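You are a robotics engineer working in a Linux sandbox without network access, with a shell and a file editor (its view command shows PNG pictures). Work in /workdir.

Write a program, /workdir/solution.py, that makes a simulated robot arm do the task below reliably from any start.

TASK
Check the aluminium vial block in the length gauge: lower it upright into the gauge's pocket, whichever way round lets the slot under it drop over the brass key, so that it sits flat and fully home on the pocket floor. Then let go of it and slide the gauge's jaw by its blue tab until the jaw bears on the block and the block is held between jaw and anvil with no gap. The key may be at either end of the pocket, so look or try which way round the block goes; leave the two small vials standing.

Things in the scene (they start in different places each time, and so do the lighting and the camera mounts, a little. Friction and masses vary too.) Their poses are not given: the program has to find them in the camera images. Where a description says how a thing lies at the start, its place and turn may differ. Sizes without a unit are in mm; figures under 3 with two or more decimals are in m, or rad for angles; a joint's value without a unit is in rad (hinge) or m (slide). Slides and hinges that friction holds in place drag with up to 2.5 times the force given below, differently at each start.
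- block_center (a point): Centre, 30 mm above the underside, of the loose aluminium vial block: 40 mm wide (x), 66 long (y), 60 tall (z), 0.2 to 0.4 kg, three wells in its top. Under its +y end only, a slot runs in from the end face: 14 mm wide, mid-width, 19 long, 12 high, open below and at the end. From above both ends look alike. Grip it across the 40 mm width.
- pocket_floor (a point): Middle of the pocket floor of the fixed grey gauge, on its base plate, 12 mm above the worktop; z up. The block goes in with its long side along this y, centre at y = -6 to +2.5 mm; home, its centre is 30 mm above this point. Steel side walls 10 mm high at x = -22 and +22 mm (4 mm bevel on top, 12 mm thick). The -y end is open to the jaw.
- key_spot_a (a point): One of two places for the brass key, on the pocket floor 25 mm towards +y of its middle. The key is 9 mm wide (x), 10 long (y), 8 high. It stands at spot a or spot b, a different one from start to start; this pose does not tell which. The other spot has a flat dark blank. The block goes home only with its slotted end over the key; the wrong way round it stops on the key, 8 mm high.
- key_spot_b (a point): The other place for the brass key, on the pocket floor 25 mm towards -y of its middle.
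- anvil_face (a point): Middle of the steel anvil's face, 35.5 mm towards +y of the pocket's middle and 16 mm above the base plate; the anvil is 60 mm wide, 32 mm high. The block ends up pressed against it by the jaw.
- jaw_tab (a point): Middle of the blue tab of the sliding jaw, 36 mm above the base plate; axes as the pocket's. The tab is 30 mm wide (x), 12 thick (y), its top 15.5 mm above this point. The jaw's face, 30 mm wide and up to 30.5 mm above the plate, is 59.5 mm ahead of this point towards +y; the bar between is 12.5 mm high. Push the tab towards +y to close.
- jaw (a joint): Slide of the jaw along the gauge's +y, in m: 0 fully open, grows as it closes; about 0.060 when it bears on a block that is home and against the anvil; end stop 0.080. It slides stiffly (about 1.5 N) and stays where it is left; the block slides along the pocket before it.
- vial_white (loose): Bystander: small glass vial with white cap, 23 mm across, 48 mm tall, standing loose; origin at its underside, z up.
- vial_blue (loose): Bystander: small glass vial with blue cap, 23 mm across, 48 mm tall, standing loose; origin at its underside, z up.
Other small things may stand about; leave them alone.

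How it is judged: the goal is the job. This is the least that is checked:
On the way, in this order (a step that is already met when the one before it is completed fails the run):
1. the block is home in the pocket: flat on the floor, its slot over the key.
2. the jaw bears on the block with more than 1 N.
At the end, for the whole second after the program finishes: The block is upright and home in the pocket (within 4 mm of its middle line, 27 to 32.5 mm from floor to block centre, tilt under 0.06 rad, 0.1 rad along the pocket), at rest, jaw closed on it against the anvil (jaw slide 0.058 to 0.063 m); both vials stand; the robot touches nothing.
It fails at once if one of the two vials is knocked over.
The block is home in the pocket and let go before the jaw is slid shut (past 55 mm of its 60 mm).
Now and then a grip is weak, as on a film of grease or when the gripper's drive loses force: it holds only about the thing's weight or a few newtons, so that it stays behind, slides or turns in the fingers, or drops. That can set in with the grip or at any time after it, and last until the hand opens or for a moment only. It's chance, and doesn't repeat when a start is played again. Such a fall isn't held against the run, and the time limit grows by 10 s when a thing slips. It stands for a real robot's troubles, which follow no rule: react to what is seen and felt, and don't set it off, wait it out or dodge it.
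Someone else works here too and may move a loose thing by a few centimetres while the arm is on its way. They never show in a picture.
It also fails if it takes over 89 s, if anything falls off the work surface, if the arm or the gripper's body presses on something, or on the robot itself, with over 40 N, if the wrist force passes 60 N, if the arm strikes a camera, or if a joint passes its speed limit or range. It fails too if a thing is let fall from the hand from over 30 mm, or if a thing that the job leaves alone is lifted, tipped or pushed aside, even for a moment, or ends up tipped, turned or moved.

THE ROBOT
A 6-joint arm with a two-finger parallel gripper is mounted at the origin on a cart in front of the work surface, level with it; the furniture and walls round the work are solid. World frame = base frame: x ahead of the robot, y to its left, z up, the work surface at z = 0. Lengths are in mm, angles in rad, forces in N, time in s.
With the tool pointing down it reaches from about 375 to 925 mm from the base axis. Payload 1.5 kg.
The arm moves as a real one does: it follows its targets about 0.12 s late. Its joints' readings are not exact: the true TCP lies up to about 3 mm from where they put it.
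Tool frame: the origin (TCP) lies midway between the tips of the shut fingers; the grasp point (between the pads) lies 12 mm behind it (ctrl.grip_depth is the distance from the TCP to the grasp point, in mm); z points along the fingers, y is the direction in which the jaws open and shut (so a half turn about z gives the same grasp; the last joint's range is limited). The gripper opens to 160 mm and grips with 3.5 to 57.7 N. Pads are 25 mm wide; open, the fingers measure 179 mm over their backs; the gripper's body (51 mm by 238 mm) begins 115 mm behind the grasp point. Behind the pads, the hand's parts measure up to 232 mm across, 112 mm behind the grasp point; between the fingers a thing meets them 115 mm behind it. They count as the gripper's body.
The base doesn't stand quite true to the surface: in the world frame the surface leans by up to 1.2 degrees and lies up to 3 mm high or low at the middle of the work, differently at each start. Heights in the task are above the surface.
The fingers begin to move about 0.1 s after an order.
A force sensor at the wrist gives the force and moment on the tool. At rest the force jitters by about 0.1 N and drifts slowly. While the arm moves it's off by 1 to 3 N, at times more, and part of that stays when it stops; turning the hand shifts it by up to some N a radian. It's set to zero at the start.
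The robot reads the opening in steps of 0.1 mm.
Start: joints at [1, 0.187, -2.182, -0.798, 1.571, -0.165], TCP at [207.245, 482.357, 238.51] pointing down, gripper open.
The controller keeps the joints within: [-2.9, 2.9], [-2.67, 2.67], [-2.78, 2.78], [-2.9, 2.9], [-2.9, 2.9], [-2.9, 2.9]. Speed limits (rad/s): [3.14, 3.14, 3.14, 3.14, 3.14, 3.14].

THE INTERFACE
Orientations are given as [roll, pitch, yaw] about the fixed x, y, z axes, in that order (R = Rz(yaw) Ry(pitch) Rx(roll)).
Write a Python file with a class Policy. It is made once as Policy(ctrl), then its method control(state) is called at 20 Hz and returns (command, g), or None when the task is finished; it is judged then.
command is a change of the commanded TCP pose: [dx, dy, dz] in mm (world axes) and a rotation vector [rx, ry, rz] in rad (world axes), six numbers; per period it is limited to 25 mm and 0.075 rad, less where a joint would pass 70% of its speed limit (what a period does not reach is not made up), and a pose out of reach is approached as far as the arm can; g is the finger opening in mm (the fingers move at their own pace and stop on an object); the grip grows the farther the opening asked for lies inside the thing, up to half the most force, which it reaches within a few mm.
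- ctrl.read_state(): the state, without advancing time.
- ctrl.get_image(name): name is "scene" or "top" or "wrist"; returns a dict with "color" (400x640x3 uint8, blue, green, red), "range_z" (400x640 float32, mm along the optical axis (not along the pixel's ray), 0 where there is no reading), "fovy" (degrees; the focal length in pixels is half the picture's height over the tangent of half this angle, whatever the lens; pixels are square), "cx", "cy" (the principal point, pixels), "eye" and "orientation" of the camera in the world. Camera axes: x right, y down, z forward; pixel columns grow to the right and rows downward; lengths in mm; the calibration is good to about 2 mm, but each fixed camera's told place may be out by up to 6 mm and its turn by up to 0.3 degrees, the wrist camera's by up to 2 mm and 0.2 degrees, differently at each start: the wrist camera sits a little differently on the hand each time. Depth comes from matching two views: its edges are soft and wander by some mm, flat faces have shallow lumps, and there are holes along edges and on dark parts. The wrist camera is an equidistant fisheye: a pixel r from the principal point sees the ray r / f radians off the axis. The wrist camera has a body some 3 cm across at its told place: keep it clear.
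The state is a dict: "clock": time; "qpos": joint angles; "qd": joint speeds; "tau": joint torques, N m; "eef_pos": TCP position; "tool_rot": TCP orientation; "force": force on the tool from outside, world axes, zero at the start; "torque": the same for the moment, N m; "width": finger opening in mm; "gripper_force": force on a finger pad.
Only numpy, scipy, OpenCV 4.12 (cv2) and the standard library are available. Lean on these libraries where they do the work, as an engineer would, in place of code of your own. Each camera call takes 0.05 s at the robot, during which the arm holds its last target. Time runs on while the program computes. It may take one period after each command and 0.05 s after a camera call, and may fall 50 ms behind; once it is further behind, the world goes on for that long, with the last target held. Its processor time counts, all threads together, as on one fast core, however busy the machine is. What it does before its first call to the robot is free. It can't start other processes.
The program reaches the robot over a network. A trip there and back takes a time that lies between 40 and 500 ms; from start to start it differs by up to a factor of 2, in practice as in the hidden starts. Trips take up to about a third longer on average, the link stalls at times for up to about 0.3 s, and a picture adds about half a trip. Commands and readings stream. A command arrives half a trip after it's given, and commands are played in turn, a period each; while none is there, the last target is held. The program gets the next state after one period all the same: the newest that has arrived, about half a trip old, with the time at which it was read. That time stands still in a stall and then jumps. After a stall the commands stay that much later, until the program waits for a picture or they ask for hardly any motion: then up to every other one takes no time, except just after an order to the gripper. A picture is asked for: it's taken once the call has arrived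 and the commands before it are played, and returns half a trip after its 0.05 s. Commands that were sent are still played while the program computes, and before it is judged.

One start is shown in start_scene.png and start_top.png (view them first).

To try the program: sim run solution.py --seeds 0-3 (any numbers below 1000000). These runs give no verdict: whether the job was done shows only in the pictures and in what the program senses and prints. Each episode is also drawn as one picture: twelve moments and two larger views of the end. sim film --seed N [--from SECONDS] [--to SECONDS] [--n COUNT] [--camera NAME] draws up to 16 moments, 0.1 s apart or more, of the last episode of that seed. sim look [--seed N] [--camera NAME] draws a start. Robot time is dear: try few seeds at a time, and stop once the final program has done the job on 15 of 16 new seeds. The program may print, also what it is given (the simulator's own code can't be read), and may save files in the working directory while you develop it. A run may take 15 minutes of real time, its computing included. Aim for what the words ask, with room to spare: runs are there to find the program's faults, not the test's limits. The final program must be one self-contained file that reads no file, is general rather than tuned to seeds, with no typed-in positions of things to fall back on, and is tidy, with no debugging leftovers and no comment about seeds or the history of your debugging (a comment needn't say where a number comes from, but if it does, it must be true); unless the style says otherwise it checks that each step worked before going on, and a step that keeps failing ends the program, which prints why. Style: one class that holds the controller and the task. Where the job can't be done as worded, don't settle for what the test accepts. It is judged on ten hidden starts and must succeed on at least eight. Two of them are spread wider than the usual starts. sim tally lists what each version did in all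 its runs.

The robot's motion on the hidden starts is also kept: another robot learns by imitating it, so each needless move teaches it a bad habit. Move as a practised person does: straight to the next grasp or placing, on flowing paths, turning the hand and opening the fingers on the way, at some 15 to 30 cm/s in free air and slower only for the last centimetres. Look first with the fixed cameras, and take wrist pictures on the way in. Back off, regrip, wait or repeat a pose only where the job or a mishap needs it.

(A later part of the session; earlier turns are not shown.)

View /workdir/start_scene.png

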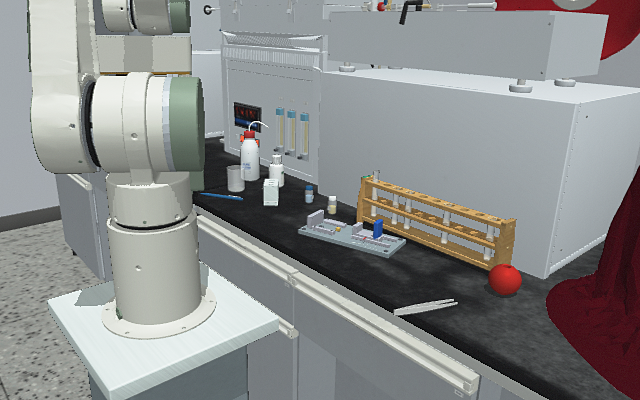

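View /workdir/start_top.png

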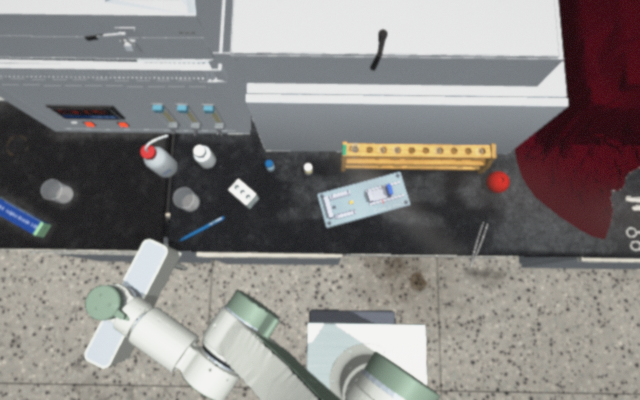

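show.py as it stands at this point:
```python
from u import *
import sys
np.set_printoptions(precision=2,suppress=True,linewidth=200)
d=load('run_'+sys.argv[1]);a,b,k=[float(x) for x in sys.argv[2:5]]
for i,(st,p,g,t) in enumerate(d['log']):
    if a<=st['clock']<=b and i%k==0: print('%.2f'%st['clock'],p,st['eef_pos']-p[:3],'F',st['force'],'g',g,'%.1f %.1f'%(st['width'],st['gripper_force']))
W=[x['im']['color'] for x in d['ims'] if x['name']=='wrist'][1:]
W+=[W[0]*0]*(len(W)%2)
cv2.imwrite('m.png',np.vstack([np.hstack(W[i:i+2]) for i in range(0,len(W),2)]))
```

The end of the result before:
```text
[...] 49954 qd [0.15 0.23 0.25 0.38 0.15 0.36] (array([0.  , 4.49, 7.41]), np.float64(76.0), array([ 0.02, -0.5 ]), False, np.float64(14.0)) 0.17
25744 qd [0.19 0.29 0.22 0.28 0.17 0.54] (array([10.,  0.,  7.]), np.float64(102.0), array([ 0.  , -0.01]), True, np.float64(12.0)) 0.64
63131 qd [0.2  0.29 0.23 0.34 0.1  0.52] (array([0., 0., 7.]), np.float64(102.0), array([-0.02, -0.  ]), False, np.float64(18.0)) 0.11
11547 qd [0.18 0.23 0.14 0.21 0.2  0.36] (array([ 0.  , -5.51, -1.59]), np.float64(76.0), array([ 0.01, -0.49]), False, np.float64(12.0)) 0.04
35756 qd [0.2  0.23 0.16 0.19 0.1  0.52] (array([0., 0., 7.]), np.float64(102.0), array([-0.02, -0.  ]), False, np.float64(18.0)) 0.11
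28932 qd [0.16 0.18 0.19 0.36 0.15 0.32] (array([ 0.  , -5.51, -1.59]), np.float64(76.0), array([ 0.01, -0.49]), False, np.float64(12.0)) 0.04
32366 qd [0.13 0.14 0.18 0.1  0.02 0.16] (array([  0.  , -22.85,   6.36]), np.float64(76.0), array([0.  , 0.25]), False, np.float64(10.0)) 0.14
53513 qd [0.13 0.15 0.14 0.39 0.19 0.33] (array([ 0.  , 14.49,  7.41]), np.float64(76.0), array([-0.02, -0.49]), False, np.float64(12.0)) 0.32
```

```bash
cd /workdir; for s in 205 214 108; do sim run dev.py --seeds $s-$s; done; sim tally | tail -1
```

```text
seed 205: ran (16.85 s, 0.82 s of it while the program computed)
  peaks (forces smoothed over 0.04 s; joint_speed as a share of its limit): {'wrist_N': 19.78, 'joint_speed': 0.49}; upsets: ['vial_block was moved 21 mm at 2.1 s']
  printed:
       slot 0.0   slot 8.00.8 grasp [0. 0. 6.] [550.07 421.38  34.78   0.1    0.     0.01] 40.0 54.0 24 False room 14.0
       found [56. 77.]    slot 8.03.0 look True dB [ -6.18 -17.97   1.73] dG [2.35 5.3  1.18] in gauge [  3.91 498.61  18.  ] up [0. 0. 1.] yaw -1.340 tilt 0.000
    3.0 grasp [  0.   -25.51   7.41] [569.41 404.67  38.02   0.05   0.     0.5 ] 40.0 76.0 24 False room 10.0
       found [ 92. 242.] 8.8 inhand True dgrip [-1.32 -0.68 -1.17] rot 0.000 dG [-1.61 -3.54  1.6 ] ev 16.0
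    10.6 lowered -0.1 dF [1.71 1.67 4.55]
       found [ 91. 252.] 11.1 look True dB [ 0.09 -0.19  0.18] dG [ 0.34 -0.51  0.18] in gauge [ 0.31 -2.   29.84] up [0. 0. 1.] yaw -0.042 tilt 0.001
    The block is home: 0.3 mm off the middle line, its centre 29.8 mm above the floor.
       found [ 95. 311.] 15.5 tab -89.45372945448469
    Done: the jaw bears on the block at a slide of 60.5 mm.
    run 15678 compute [0.4, 0.3, 0.29, 0.08, 0.13]
seed 205 drawn, picture: /workdir/pics/film_89_205.png
1 run
seed 214: ran (14.79 s, 0.58 s of it while the program computed)
  peaks (forces smoothed over 0.04 s; joint_speed as a share of its limit): {'wrist_N': 25.42, 'joint_speed': 0.33}; upsets: ['vial_block was moved 24 mm at 2.2 s']
  printed:
       slot -0.6   slot -8.00.8 grasp [ 0.   -5.51  7.41] [570.13 335.36  44.2    2.08  -0.02  -0.5 ] 40.0 64.0 24 False room 14.0
       found [ 63. 223.]    slot -8.03.1 look True dB [ 14.   -14.62  -5.11] dG [ 2.59  4.65 -5.65] in gauge [211.98 235.44  17.99] up [0. 0. 1.] yaw -0.321 tilt 0.000
    3.1 grasp [ 0.   14.49  7.41] [573.66 337.75  39.23   2.13  -0.02  -0.49] 40.0 64.0 24 False room 16.0
       found [ 94. 221.] 6.6 inhand True dgrip [-0.9   0.2   0.76] rot 0.000 dG [-0.69  0.15  0.67] ev -16.6
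    8.2 lowered 0.4 dF [1.28 0.94 4.74]
       found [119. 264.] 8.8 look True dB [-0.11  0.84 -0.09] dG [-0.01  0.04  0.33] in gauge [ 0.7  -1.5  29.98] up [0. 0. 1.] yaw 0.006 tilt 0.004
    The block is home: 0.7 mm off the middle line, its centre 30.0 mm above the floor.
       found [106. 404.] 13.4 tab -88.55394020408322
    Done: the jaw bears on the block at a slide of 61.4 mm.
    run 61034 compute [0.4, 0.29, 0.14, 0.12, 0.15, 0.04]
seed 214 drawn, picture: /workdir/pics/film_90_214.png
1 run
seed 108: ran (14.16 s, 0.63 s of it while the program computed)
  peaks (forces smoothed over 0.04 s; joint_speed as a share of its limit): {'wrist_N': 21.32, 'joint_speed': 0.42}; upsets: ['vial_block was moved 27 mm at 1.6 s']
  printed:
       slot -0.8   slot -8.00.7 grasp [ 0.  0. -3.] [458.08 399.3   33.4    2.17  -0.02  -0.01] 40.0 76.0 33 False room 16.0
       found [0. 0.]    slot -6.82.5 look True dB [23.61  9.27 -5.33] dG [ 0.  0. -8.] in gauge [-45.66 427.81  18.  ] up [0. 0. 1.] yaw -0.686 tilt 0.000
    2.5 grasp [  0.   0. -11.] [481.79 408.67  20.07   2.17  -0.02   0.  ] 40.0 76.0 41 False room 16.0
       found [ 92. 155.] 6.5 inhand True dgrip [-0.42 -0.65 -0.35] rot 0.000 dG [-0.91  4.12  1.38] ev -15.5
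    8.0 lowered 0.5 dF [2.16 1.87 8.06]
       found [ 96. 136.] 8.4 look True dB [ 0.05 -0.06 -0.07] dG [-0.1  -0.14  0.23] in gauge [ 1.28 -1.69 30.16] up [0. 0. 1.] yaw -0.005 tilt 0.000
    The block is home: 1.3 mm off the middle line, its centre 30.2 mm above the floor.
       found [113. 383.] 12.8 tab -89.25141483191737
    Done: the jaw bears on the block at a slide of 60.7 mm.
    run 27498 compute [0.41, 0.1, 0.09, 0.16]
seed 108 drawn, picture: /workdir/pics/film_91_108.png
1 run
The program as it stands hasn't run.
```

```bash
cd /workdir; sim tally | tail -3; python show.py 15678 2.5 9 3 | cut -c1-150
```

View /workdir/pics/film_89_205.png

```text
version 20, dev.py: 2 runs, on seeds 205,214; peak wrist force 4 N, highest fall 0 mm, largest shift of a thing to be left alone 0 mm
version 21, dev.py: 3 runs, on seeds 108,205,214; peak wrist force 25 N, highest fall 0 mm, largest shift of a thing to be left alone 0 mm
The program as it stands hasn't run.
2.63 [550.26 421.21  98.66   0.1    0.     0.02] [-53.31   7.23  24.22] F [-0.2  -0.32 -0.32] g 76.0 54.0 0.0
3.46 [551.65 420.01  97.8    0.1    0.     0.05] [-1.91  1.87  1.24] F [-0.18 -0.17  0.  ] g 76.0 54.0 0.0
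3.61 [554.9  417.2   95.66   0.09   0.     0.13] [-3.04  4.67  4.95] F [-0.29  0.12  0.51] g 76.0 63.6 0.0
3.77 [559.27 413.42  92.42   0.08   0.     0.25] [-3.78  6.07  8.18] F [-0.38 -0.18  0.37] g 76.0 75.5 0.0
3.89 [563.66 409.63  88.45   0.06   0.     0.36] [-5.11  7.65 10.69] F [-0.17 -0.32  0.51] g 76.0 75.9 0.0
4.06 [567.42 406.38  83.61   0.05   0.     0.45] [-5.01  6.83 11.05] F [-0.25 -0.71 -0.09] g 76.0 76.0 0.0
4.21 [569.37 404.7   77.88   0.05   0.     0.5 ] [-2.53  5.09 12.64] F [-0.56 -0.08  0.44] g 76.0 76.0 0.0
4.35 [569.41 404.67  63.41   0.05   0.     0.5 ] [-1.17  1.99 19.8 ] F [-0.85 -0.36 -1.26] g 76.0 76.0 0.0
4.52 [569.41 404.67  46.     0.05   0.     0.5 ] [ 0.8   0.58 31.06] F [-1.35 -0.19 -0.24] g 76.0 76.0 0.0
4.65 [569.41 404.67  38.02   0.05   0.     0.5 ] [ 1.86  0.41 28.38] F [ 0.25 -0.23  0.87] g 76.0 76.0 0.0
4.81 [569.41 404.67  38.02   0.05   0.     0.5 ] [ 0.68 -0.16  8.46] F [-0.08 -0.4  -0.02] g 30.0 76.0 0.0
4.97 [569.41 404.67  38.02   0.05   0.     0.5 ] [-0.38 -0.52 -1.19] F [-0.48 -0.33 -0.86] g 30.0 75.3 0.0
5.08 [569.41 404.67  38.02   0.05   0.     0.5 ] [0.32 0.17 0.32] F [-0.21 -0.13  0.56] g 30.0 57.2 0.0
5.47 [569.41 404.67  41.73   0.05   0.     0.5 ] [ 0.15  0.23 -3.39] F [-0.36 -0.54 -0.67] g 30.0 40.2 28.6
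5.62 [569.4  404.65  53.5    0.05   0.     0.5 ] [  0.15   0.24 -15.16] F [-0.29 -0.56 -0.82] g 30.0 40.2 28.6
5.78 [568.38 400.36  67.03  -0.02   0.     0.5 ] [ -0.08   3.9  -25.43] F [-0.56 -0.82 -4.23] g 30.0 40.2 28.6
5.91 [565.96 390.24  96.1   -0.17   0.     0.5 ] [  3.9   14.59 -42.24] F [ 0.67  0.   -0.87] g 30.0 40.2 28.6
6.08 [562.77 376.88 133.66  -0.38   0.     0.5 ] [  4.45  21.34 -67.7 ] F [-0.2  -0.8  -3.67] g 30.0 40.2 28.6
6.22 [557.91 356.52 167.31  -0.58   0.     0.5 ] [  6.44  32.35 -74.95] F [-0.94 -0.61 -4.81] g 30.0 40.2 28.6
6.38 [550.23 324.3  189.89  -0.76   0.     0.5 ] [ 10.69  51.94 -56.21] F [-0.76 -0.01 -2.15] g 30.0 40.2 28.6
6.53 [541.46 287.56 203.68  -0.91   0.     0.5 ] [ 14.66  70.81 -36.36] F [-1.36  0.61 -2.12] g 30.0 40.2 28.6
6.67 [532.31 249.25 211.93  -1.04   0.     0.5 ] [ 16.69  78.06 -20.41] F [-0.69  1.3  -1.6 ] g 30.0 40.2 28.6
6.83 [523.03 210.35 216.57  -1.14   0.     0.5 ] [ 16.29  77.51 -11.21] F [-0.3  -0.32 -2.46] g 30.0 40.2 28.6
6.97 [513.7  171.24 218.7   -1.24   0.     0.5 ] [16.87 80.1  -5.84] F [-1.4  -0.33 -2.95] g 30.0 40.2 28.6
7.12 [504.35 132.08 218.9   -1.33   0.     0.5 ] [17.44 82.33 -1.55] F [-0.28 -0.78 -2.26] g 30.0 40.2 28.6
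7.27 [495.02  92.99 216.57  -1.42   0.     0.5 ] [17.54 82.2   3.17] F [-1.47  0.41 -3.24] g 30.0 40.2 28.6
7.42 [485.77  54.23 210.91  -1.5    0.     0.5 ] [17.04 79.7   9.21] F [-0.77 -0.2  -2.7 ] g 30.0 40.2 28.6
7.58 [476.71  16.26 201.1   -1.57   0.     0.5 ] [16.45 78.57 16.46] F [ 0.48  0.36 -3.31] g 30.0 40.2 28.6
7.73 [468.04 -20.08 186.19  -1.64   0.     0.5 ] [15.92 74.22 25.78] F [-0.67  0.53 -3.33] g 30.0 40.2 28.6
7.87 [460.07 -53.5  165.3   -1.69   0.     0.49] [16.42 74.05 38.86] F [-0.27 -0.35 -1.8 ] g 30.0 40.2 28.6
8.03 [453.19 -82.32 138.14  -1.73   0.     0.49] [14.99 64.62 51.07] F [-0.86 -0.34 -1.92] g 30.0 40.2 28.6
8.18 [ 448.31 -102.76  109.54   -1.75    0.      0.49] [12.4  50.04 57.82] F [-0.45 -0.66 -1.95] g 30.0 40.2 28.6
8.31 [ 446.25 -111.39   93.21   -1.75    0.      0.49] [ 9.48 34.33 51.94] F [-0.6  -1.02 -2.17] g 30.0 40.2 28.6
8.47 [ 445.44 -114.01   88.82   -1.75    0.      0.49] [ 3.87 14.17 24.65] F [ 0.24 -0.42 -3.07] g 30.0 40.2 28.6
8.97 [ 443.15 -118.47   79.88   -1.75    0.      0.49] [ 3.98  5.77 10.84] F [-0.21  0.   -2.34] g 30.0 40.2 28.6
```

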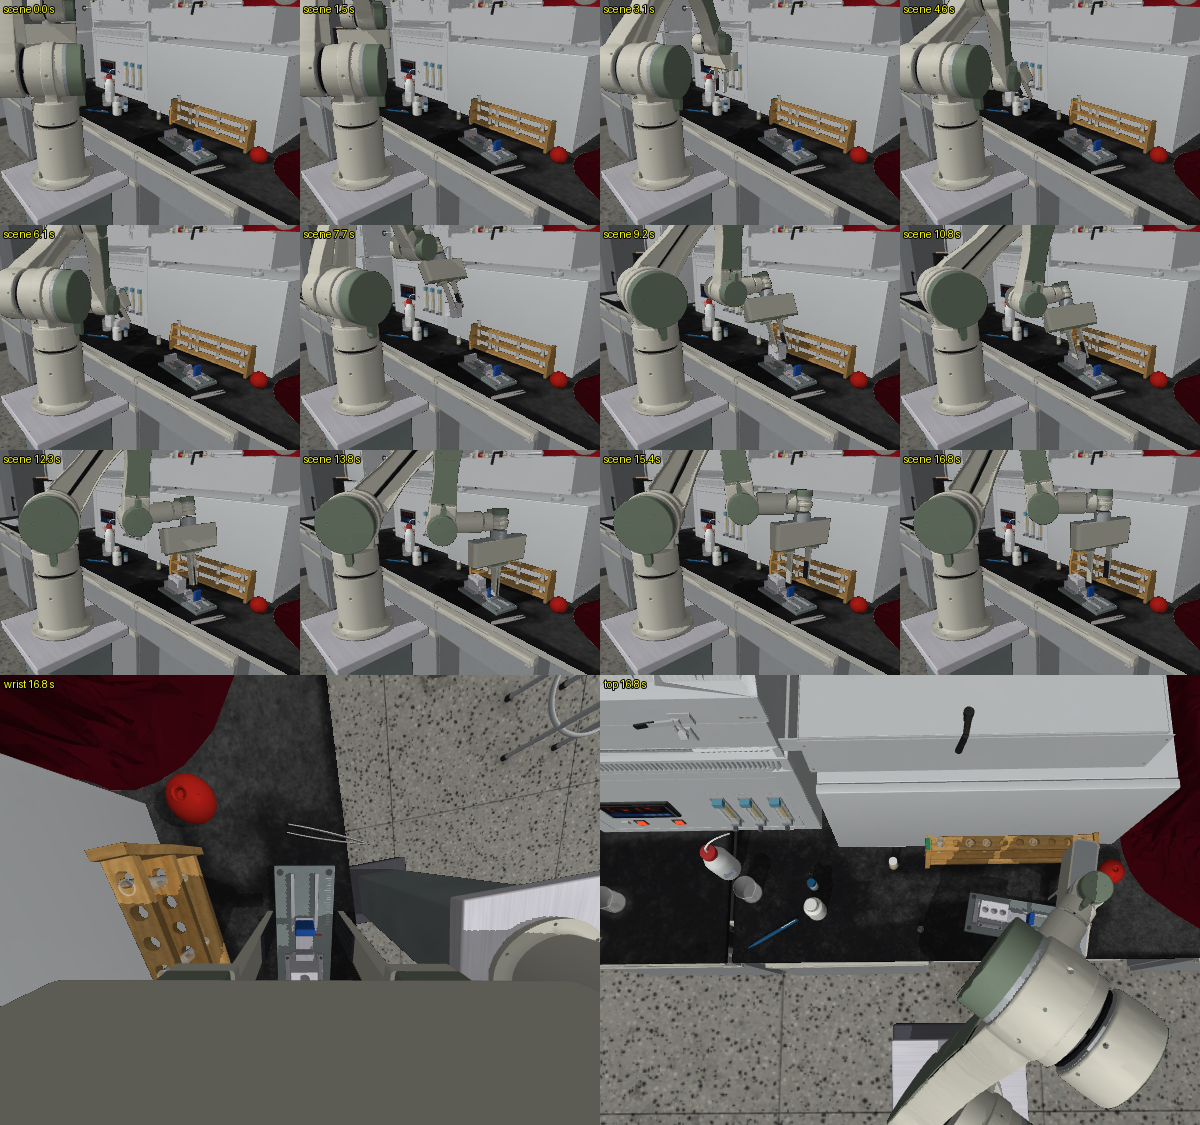

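```bash
cd /workdir; sim run solution.py --seeds 300-303 | tee log300.txt; sim run solution.py --seeds 304-307 | tee -a log300.txt; sim tally | tail -1
```

```text
seed 300: ran (14.57 s, 0.47 s of it while the program computed)
  peaks (forces smoothed over 0.04 s; joint_speed as a share of its limit): {'wrist_N': 22.65, 'joint_speed': 0.35}; upsets: ['vial_block was moved 15 mm at 1.9 s']
  printed:
    The hand has no room for a grip across the width; seating the block by its ends.
    The block is home: 1.1 mm off the middle line, its centre 29.7 mm above the floor.
    Done: the jaw bears on the block at a slide of 59.9 mm.
seed 301: ran (15.03 s, 0.39 s of it while the program computed)
  peaks (forces smoothed over 0.04 s; joint_speed as a share of its limit): {'wrist_N': 29.34, 'joint_speed': 0.32}; upsets: ['vial_block was moved 23 mm at 2.0 s']
  printed:
    The block is home: 0.9 mm off the middle line, its centre 30.1 mm above the floor.
    Giving up: the jaw's tab is not to be seen after the push
seed 302: ran (15.82 s, 0.71 s of it while the program computed)
  peaks (forces smoothed over 0.04 s; joint_speed as a share of its limit): {'wrist_N': 20.51, 'joint_speed': 0.53}; upsets: ['vial_block was moved 35 mm at 2.1 s']
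  printed:
    The hand has no room for a grip across the width; seating the block by its ends.
    The block is home: 1.1 mm off the middle line, its centre 29.8 mm above the floor.
    Done: the jaw bears on the block at a slide of 60.5 mm.
seed 303: ran (14.89 s, 0.55 s of it while the program computed)
  peaks (forces smoothed over 0.04 s; joint_speed as a share of its limit): {'wrist_N': 16.37, 'joint_speed': 0.35}
  printed:
    The block is home: 1.2 mm off the middle line, its centre 29.8 mm above the floor.
    Done: the jaw bears on the block at a slide of 60.2 mm.
seed 300 drawn, picture: /workdir/pics/film_95_300.png
seed 301 drawn, picture: /workdir/pics/film_95_301.png
seed 302 drawn, picture: /workdir/pics/film_95_302.png
seed 303 drawn, picture: /workdir/pics/film_95_303.png
4 run
seed 304: ran (16.25 s, 0.65 s of it while the program computed)
  peaks (forces smoothed over 0.04 s; joint_speed as a share of its limit): {'wrist_N': 21.23, 'joint_speed': 0.45}
  printed:
    The block is home: 0.7 mm off the middle line, its centre 29.8 mm above the floor.
    Done: the jaw bears on the block at a slide of 59.9 mm.
seed 305: ran (14.3 s, 0.57 s of it while the program computed)
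  peaks (forces smoothed over 0.04 s; joint_speed as a share of its limit): {'wrist_N': 29.49, 'joint_speed': 0.4}; upsets: ['vial_block was moved 32 mm at 1.6 s']
  printed:
    The block is home: 1.1 mm off the middle line, its centre 29.9 mm above the floor.
    Done: the jaw bears on the block at a slide of 60.2 mm.
seed 306: ran (15.17 s, 0.45 s of it while the program computed)
  peaks (forces smoothed over 0.04 s; joint_speed as a share of its limit): {'wrist_N': 29.55, 'joint_speed': 0.28}; upsets: ['vial_block was moved 31 mm at 1.7 s']
  printed:
    The block is home: 0.7 mm off the middle line, its centre 29.8 mm above the floor.
    Done: the jaw bears on the block at a slide of 59.8 mm.
seed 307: ran (16.12 s, 0.38 s of it while the program computed)
  peaks (forces smoothed over 0.04 s; joint_speed as a share of its limit): {'wrist_N': 30.95, 'joint_speed': 0.54}
  printed:
    The block is home: 1.8 mm off the middle line, its centre 30.0 mm above the floor.
    Done: the jaw bears on the block at a slide of 60.9 mm.
seed 304 drawn, picture: /workdir/pics/film_99_304.png
seed 305 drawn, picture: /workdir/pics/film_99_305.png
seed 306 drawn, picture: /workdir/pics/film_99_306.png
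seed 307 drawn, picture: /workdir/pics/film_99_307.png
4 run
version 22, solution.py as it stands: 8 runs, on seeds 300-307; peak wrist force 31 N, highest fall 0 mm, largest shift of a thing to be left alone 0 mm
```

View /workdir/pics/film_95_301.png

```bash
cd /workdir; for s in 301 300 302; do sim run dev.py --seeds $s-$s; done
```

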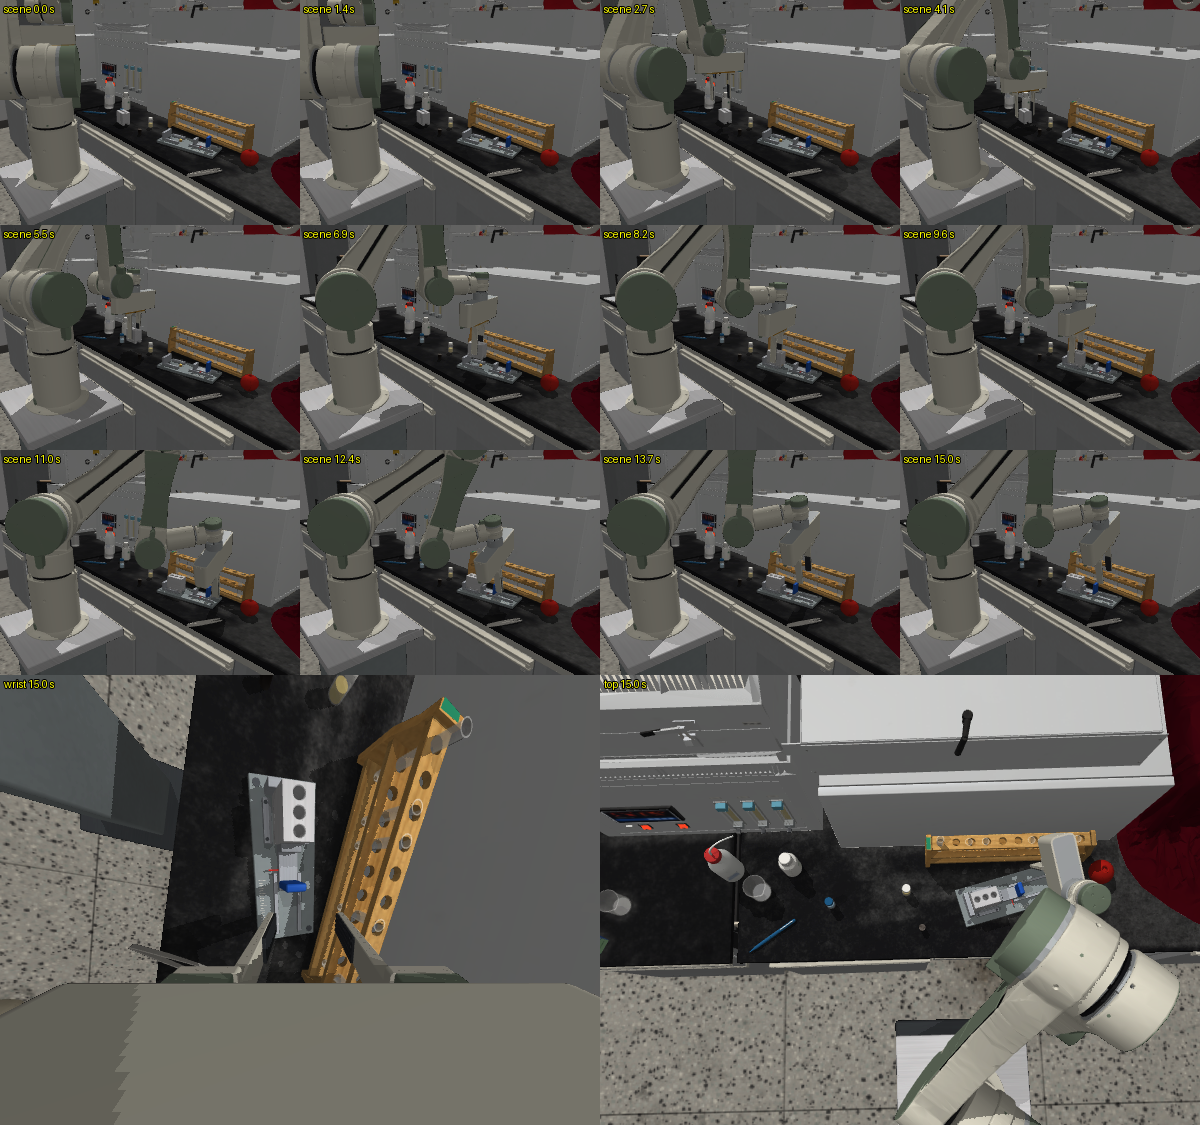

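```text
seed 301: ran (15.22 s, 0.59 s of it while the program computed)
  peaks (forces smoothed over 0.04 s; joint_speed as a share of its limit): {'wrist_N': 31.28, 'joint_speed': 0.32}; upsets: ['vial_block was moved 23 mm at 2.1 s']
  printed:
       slot 6.1   slot 8.00.9 grasp [  0.   0. -11.] [438.7  240.69  18.65   1.36   0.02  -0.01] 40.0 76.0 41 False room 18.0
       found [0. 0.]    slot 7.33.1 look True dB [19.72 19.68 -4.01] dG [ 0.   0.  -5.9] in gauge [ 73.64 332.01  18.  ] up [0. 0. 1.] yaw -0.416 tilt 0.000
    3.1 grasp [  0.   0. -11.] [458.39 260.44  14.64   1.42   0.02   0.  ] 40.0 76.0 41 False room 18.0
       found [ 95. 143.] 6.8 inhand True dgrip [-1.12 -0.82 -0.11] rot 0.000 dG [2.68 7.67 1.35] ev 21.3
    8.6 lowered 0.3 dF [1.44 2.2  4.83]
       found [ 95. 124.] 9.2 look True dB [ 0.29 -0.01 -0.07] dG [0.02 0.09 0.2 ] in gauge [ 0.95 -2.17 30.04] up [0. 0. 1.] yaw -0.004 tilt 0.001
    The block is home: 1.0 mm off the middle line, its centre 30.0 mm above the floor.
       found [ 81. 305.] 13.8 tab None
    Giving up: the jaw's tab is not to be seen after the push
    run 37085 compute [0.34, 0.1, 0.12, 0.18]
seed 301 drawn, picture: /workdir/pics/film_100_301.png
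1 run
seed 300: ran (14.62 s, 0.43 s of it while the program computed)
  peaks (forces smoothed over 0.04 s; joint_speed as a share of its limit): {'wrist_N': 22.76, 'joint_speed': 0.35}; upsets: ['vial_block was moved 15 mm at 1.9 s']
  printed:
       slot -0.0   slot 0.00.8 grasp [0. 0. 7.] [391.7  239.23  35.58   1.13  -0.01   0.  ] 66.0 102.0 23 False room 18.0
       found [0. 0.]    slot 0.02.7 look True dB [-12.87  -5.82   0.46] dG [ 0.    0.   -0.68] in gauge [-179.3   313.02   18.  ] up [0. 0. 1.] yaw -1.325 tilt 0.000
    2.7 grasp [0. 0. 7.] [378.83 233.39  36.04   1.18  -0.     0.01] 66.0 102.0 23 False room 18.0
    The hand has no room for a grip across the width; seating the block by its ends.
       found [ 93. 267.] 6.2 inhand True dgrip [-0.48  0.58  0.53] rot 0.000 dG [1.32 2.33 0.41] ev 0.0
    8.1 lowered -0.3 dF [1.65 1.18 4.87]
       found [ 72. 277.] 8.6 look True dB [ 0.38 -0.24  0.05] dG [-0.02  0.23 -0.01] in gauge [ 0.99 -2.18 29.79] up [0. 0. 1.] yaw 0.011 tilt 0.003
    The block is home: 1.0 mm off the middle line, its centre 29.8 mm above the floor.
       found [ 94. 295.] 13.3 tab -90.1277532462484
    Done: the jaw bears on the block at a slide of 59.9 mm.
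    run 2512 compute [0.39, 0.11, 0.13, 0.11, 0.17]
seed 300 drawn, picture: /workdir/pics/film_101_300.png
1 run
seed 302: ran (14.82 s, 0.47 s of it while the program computed)
  peaks (forces smoothed over 0.04 s; joint_speed as a share of its limit): {'wrist_N': 20.51, 'joint_speed': 0.53}; upsets: ['vial_block was moved 35 mm at 1.9 s']
  printed:
       slot 0.0   slot 8.00.6 grasp [2.85 0.   7.36] [535.6  312.55  31.64   0.89  -0.02   0.26] 66.0 102.0 23 False room 10.0
       found [0. 0.]    slot 0.03.0 look True dB [-44.6   13.95   4.56] dG [0.   0.   3.83] in gauge [-14.34 358.72  18.  ] up [0. 0. 1.] yaw -0.875 tilt 0.000
    3.0 grasp [0. 0. 7.] [489.27 324.26  35.81   0.91  -0.01   0.01] 66.0 102.0 23 False room 18.0
    The hand has no room for a grip across the width; seating the block by its ends.
       found [142. 280.] 6.8 inhand True dgrip [-0.49 -0.35 -0.07] rot 0.000 dG [-12.09   4.93   0.78] ev 8.0
    8.5 lowered 0.0 dF [2.   2.8  4.89]
       found [ 93. 280.] 9.0 look True dB [ 0.14 -0.26  0.01] dG [ 0.13 -0.12  0.16] in gauge [ 1.03 -2.08 29.85] up [0. 0. 1.] yaw 0.008 tilt 0.003
    The block is home: 1.0 mm off the middle line, its centre 29.8 mm above the floor.
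       found [ 90. 342.] 13.5 tab -89.55750575984938
    Done: the jaw bears on the block at a slide of 60.4 mm.
    run 53244 compute [0.4, 0.14, 0.1, 0.16, 0.04]
seed 302 drawn, picture: /workdir/pics/film_102_302.png
1 run
```

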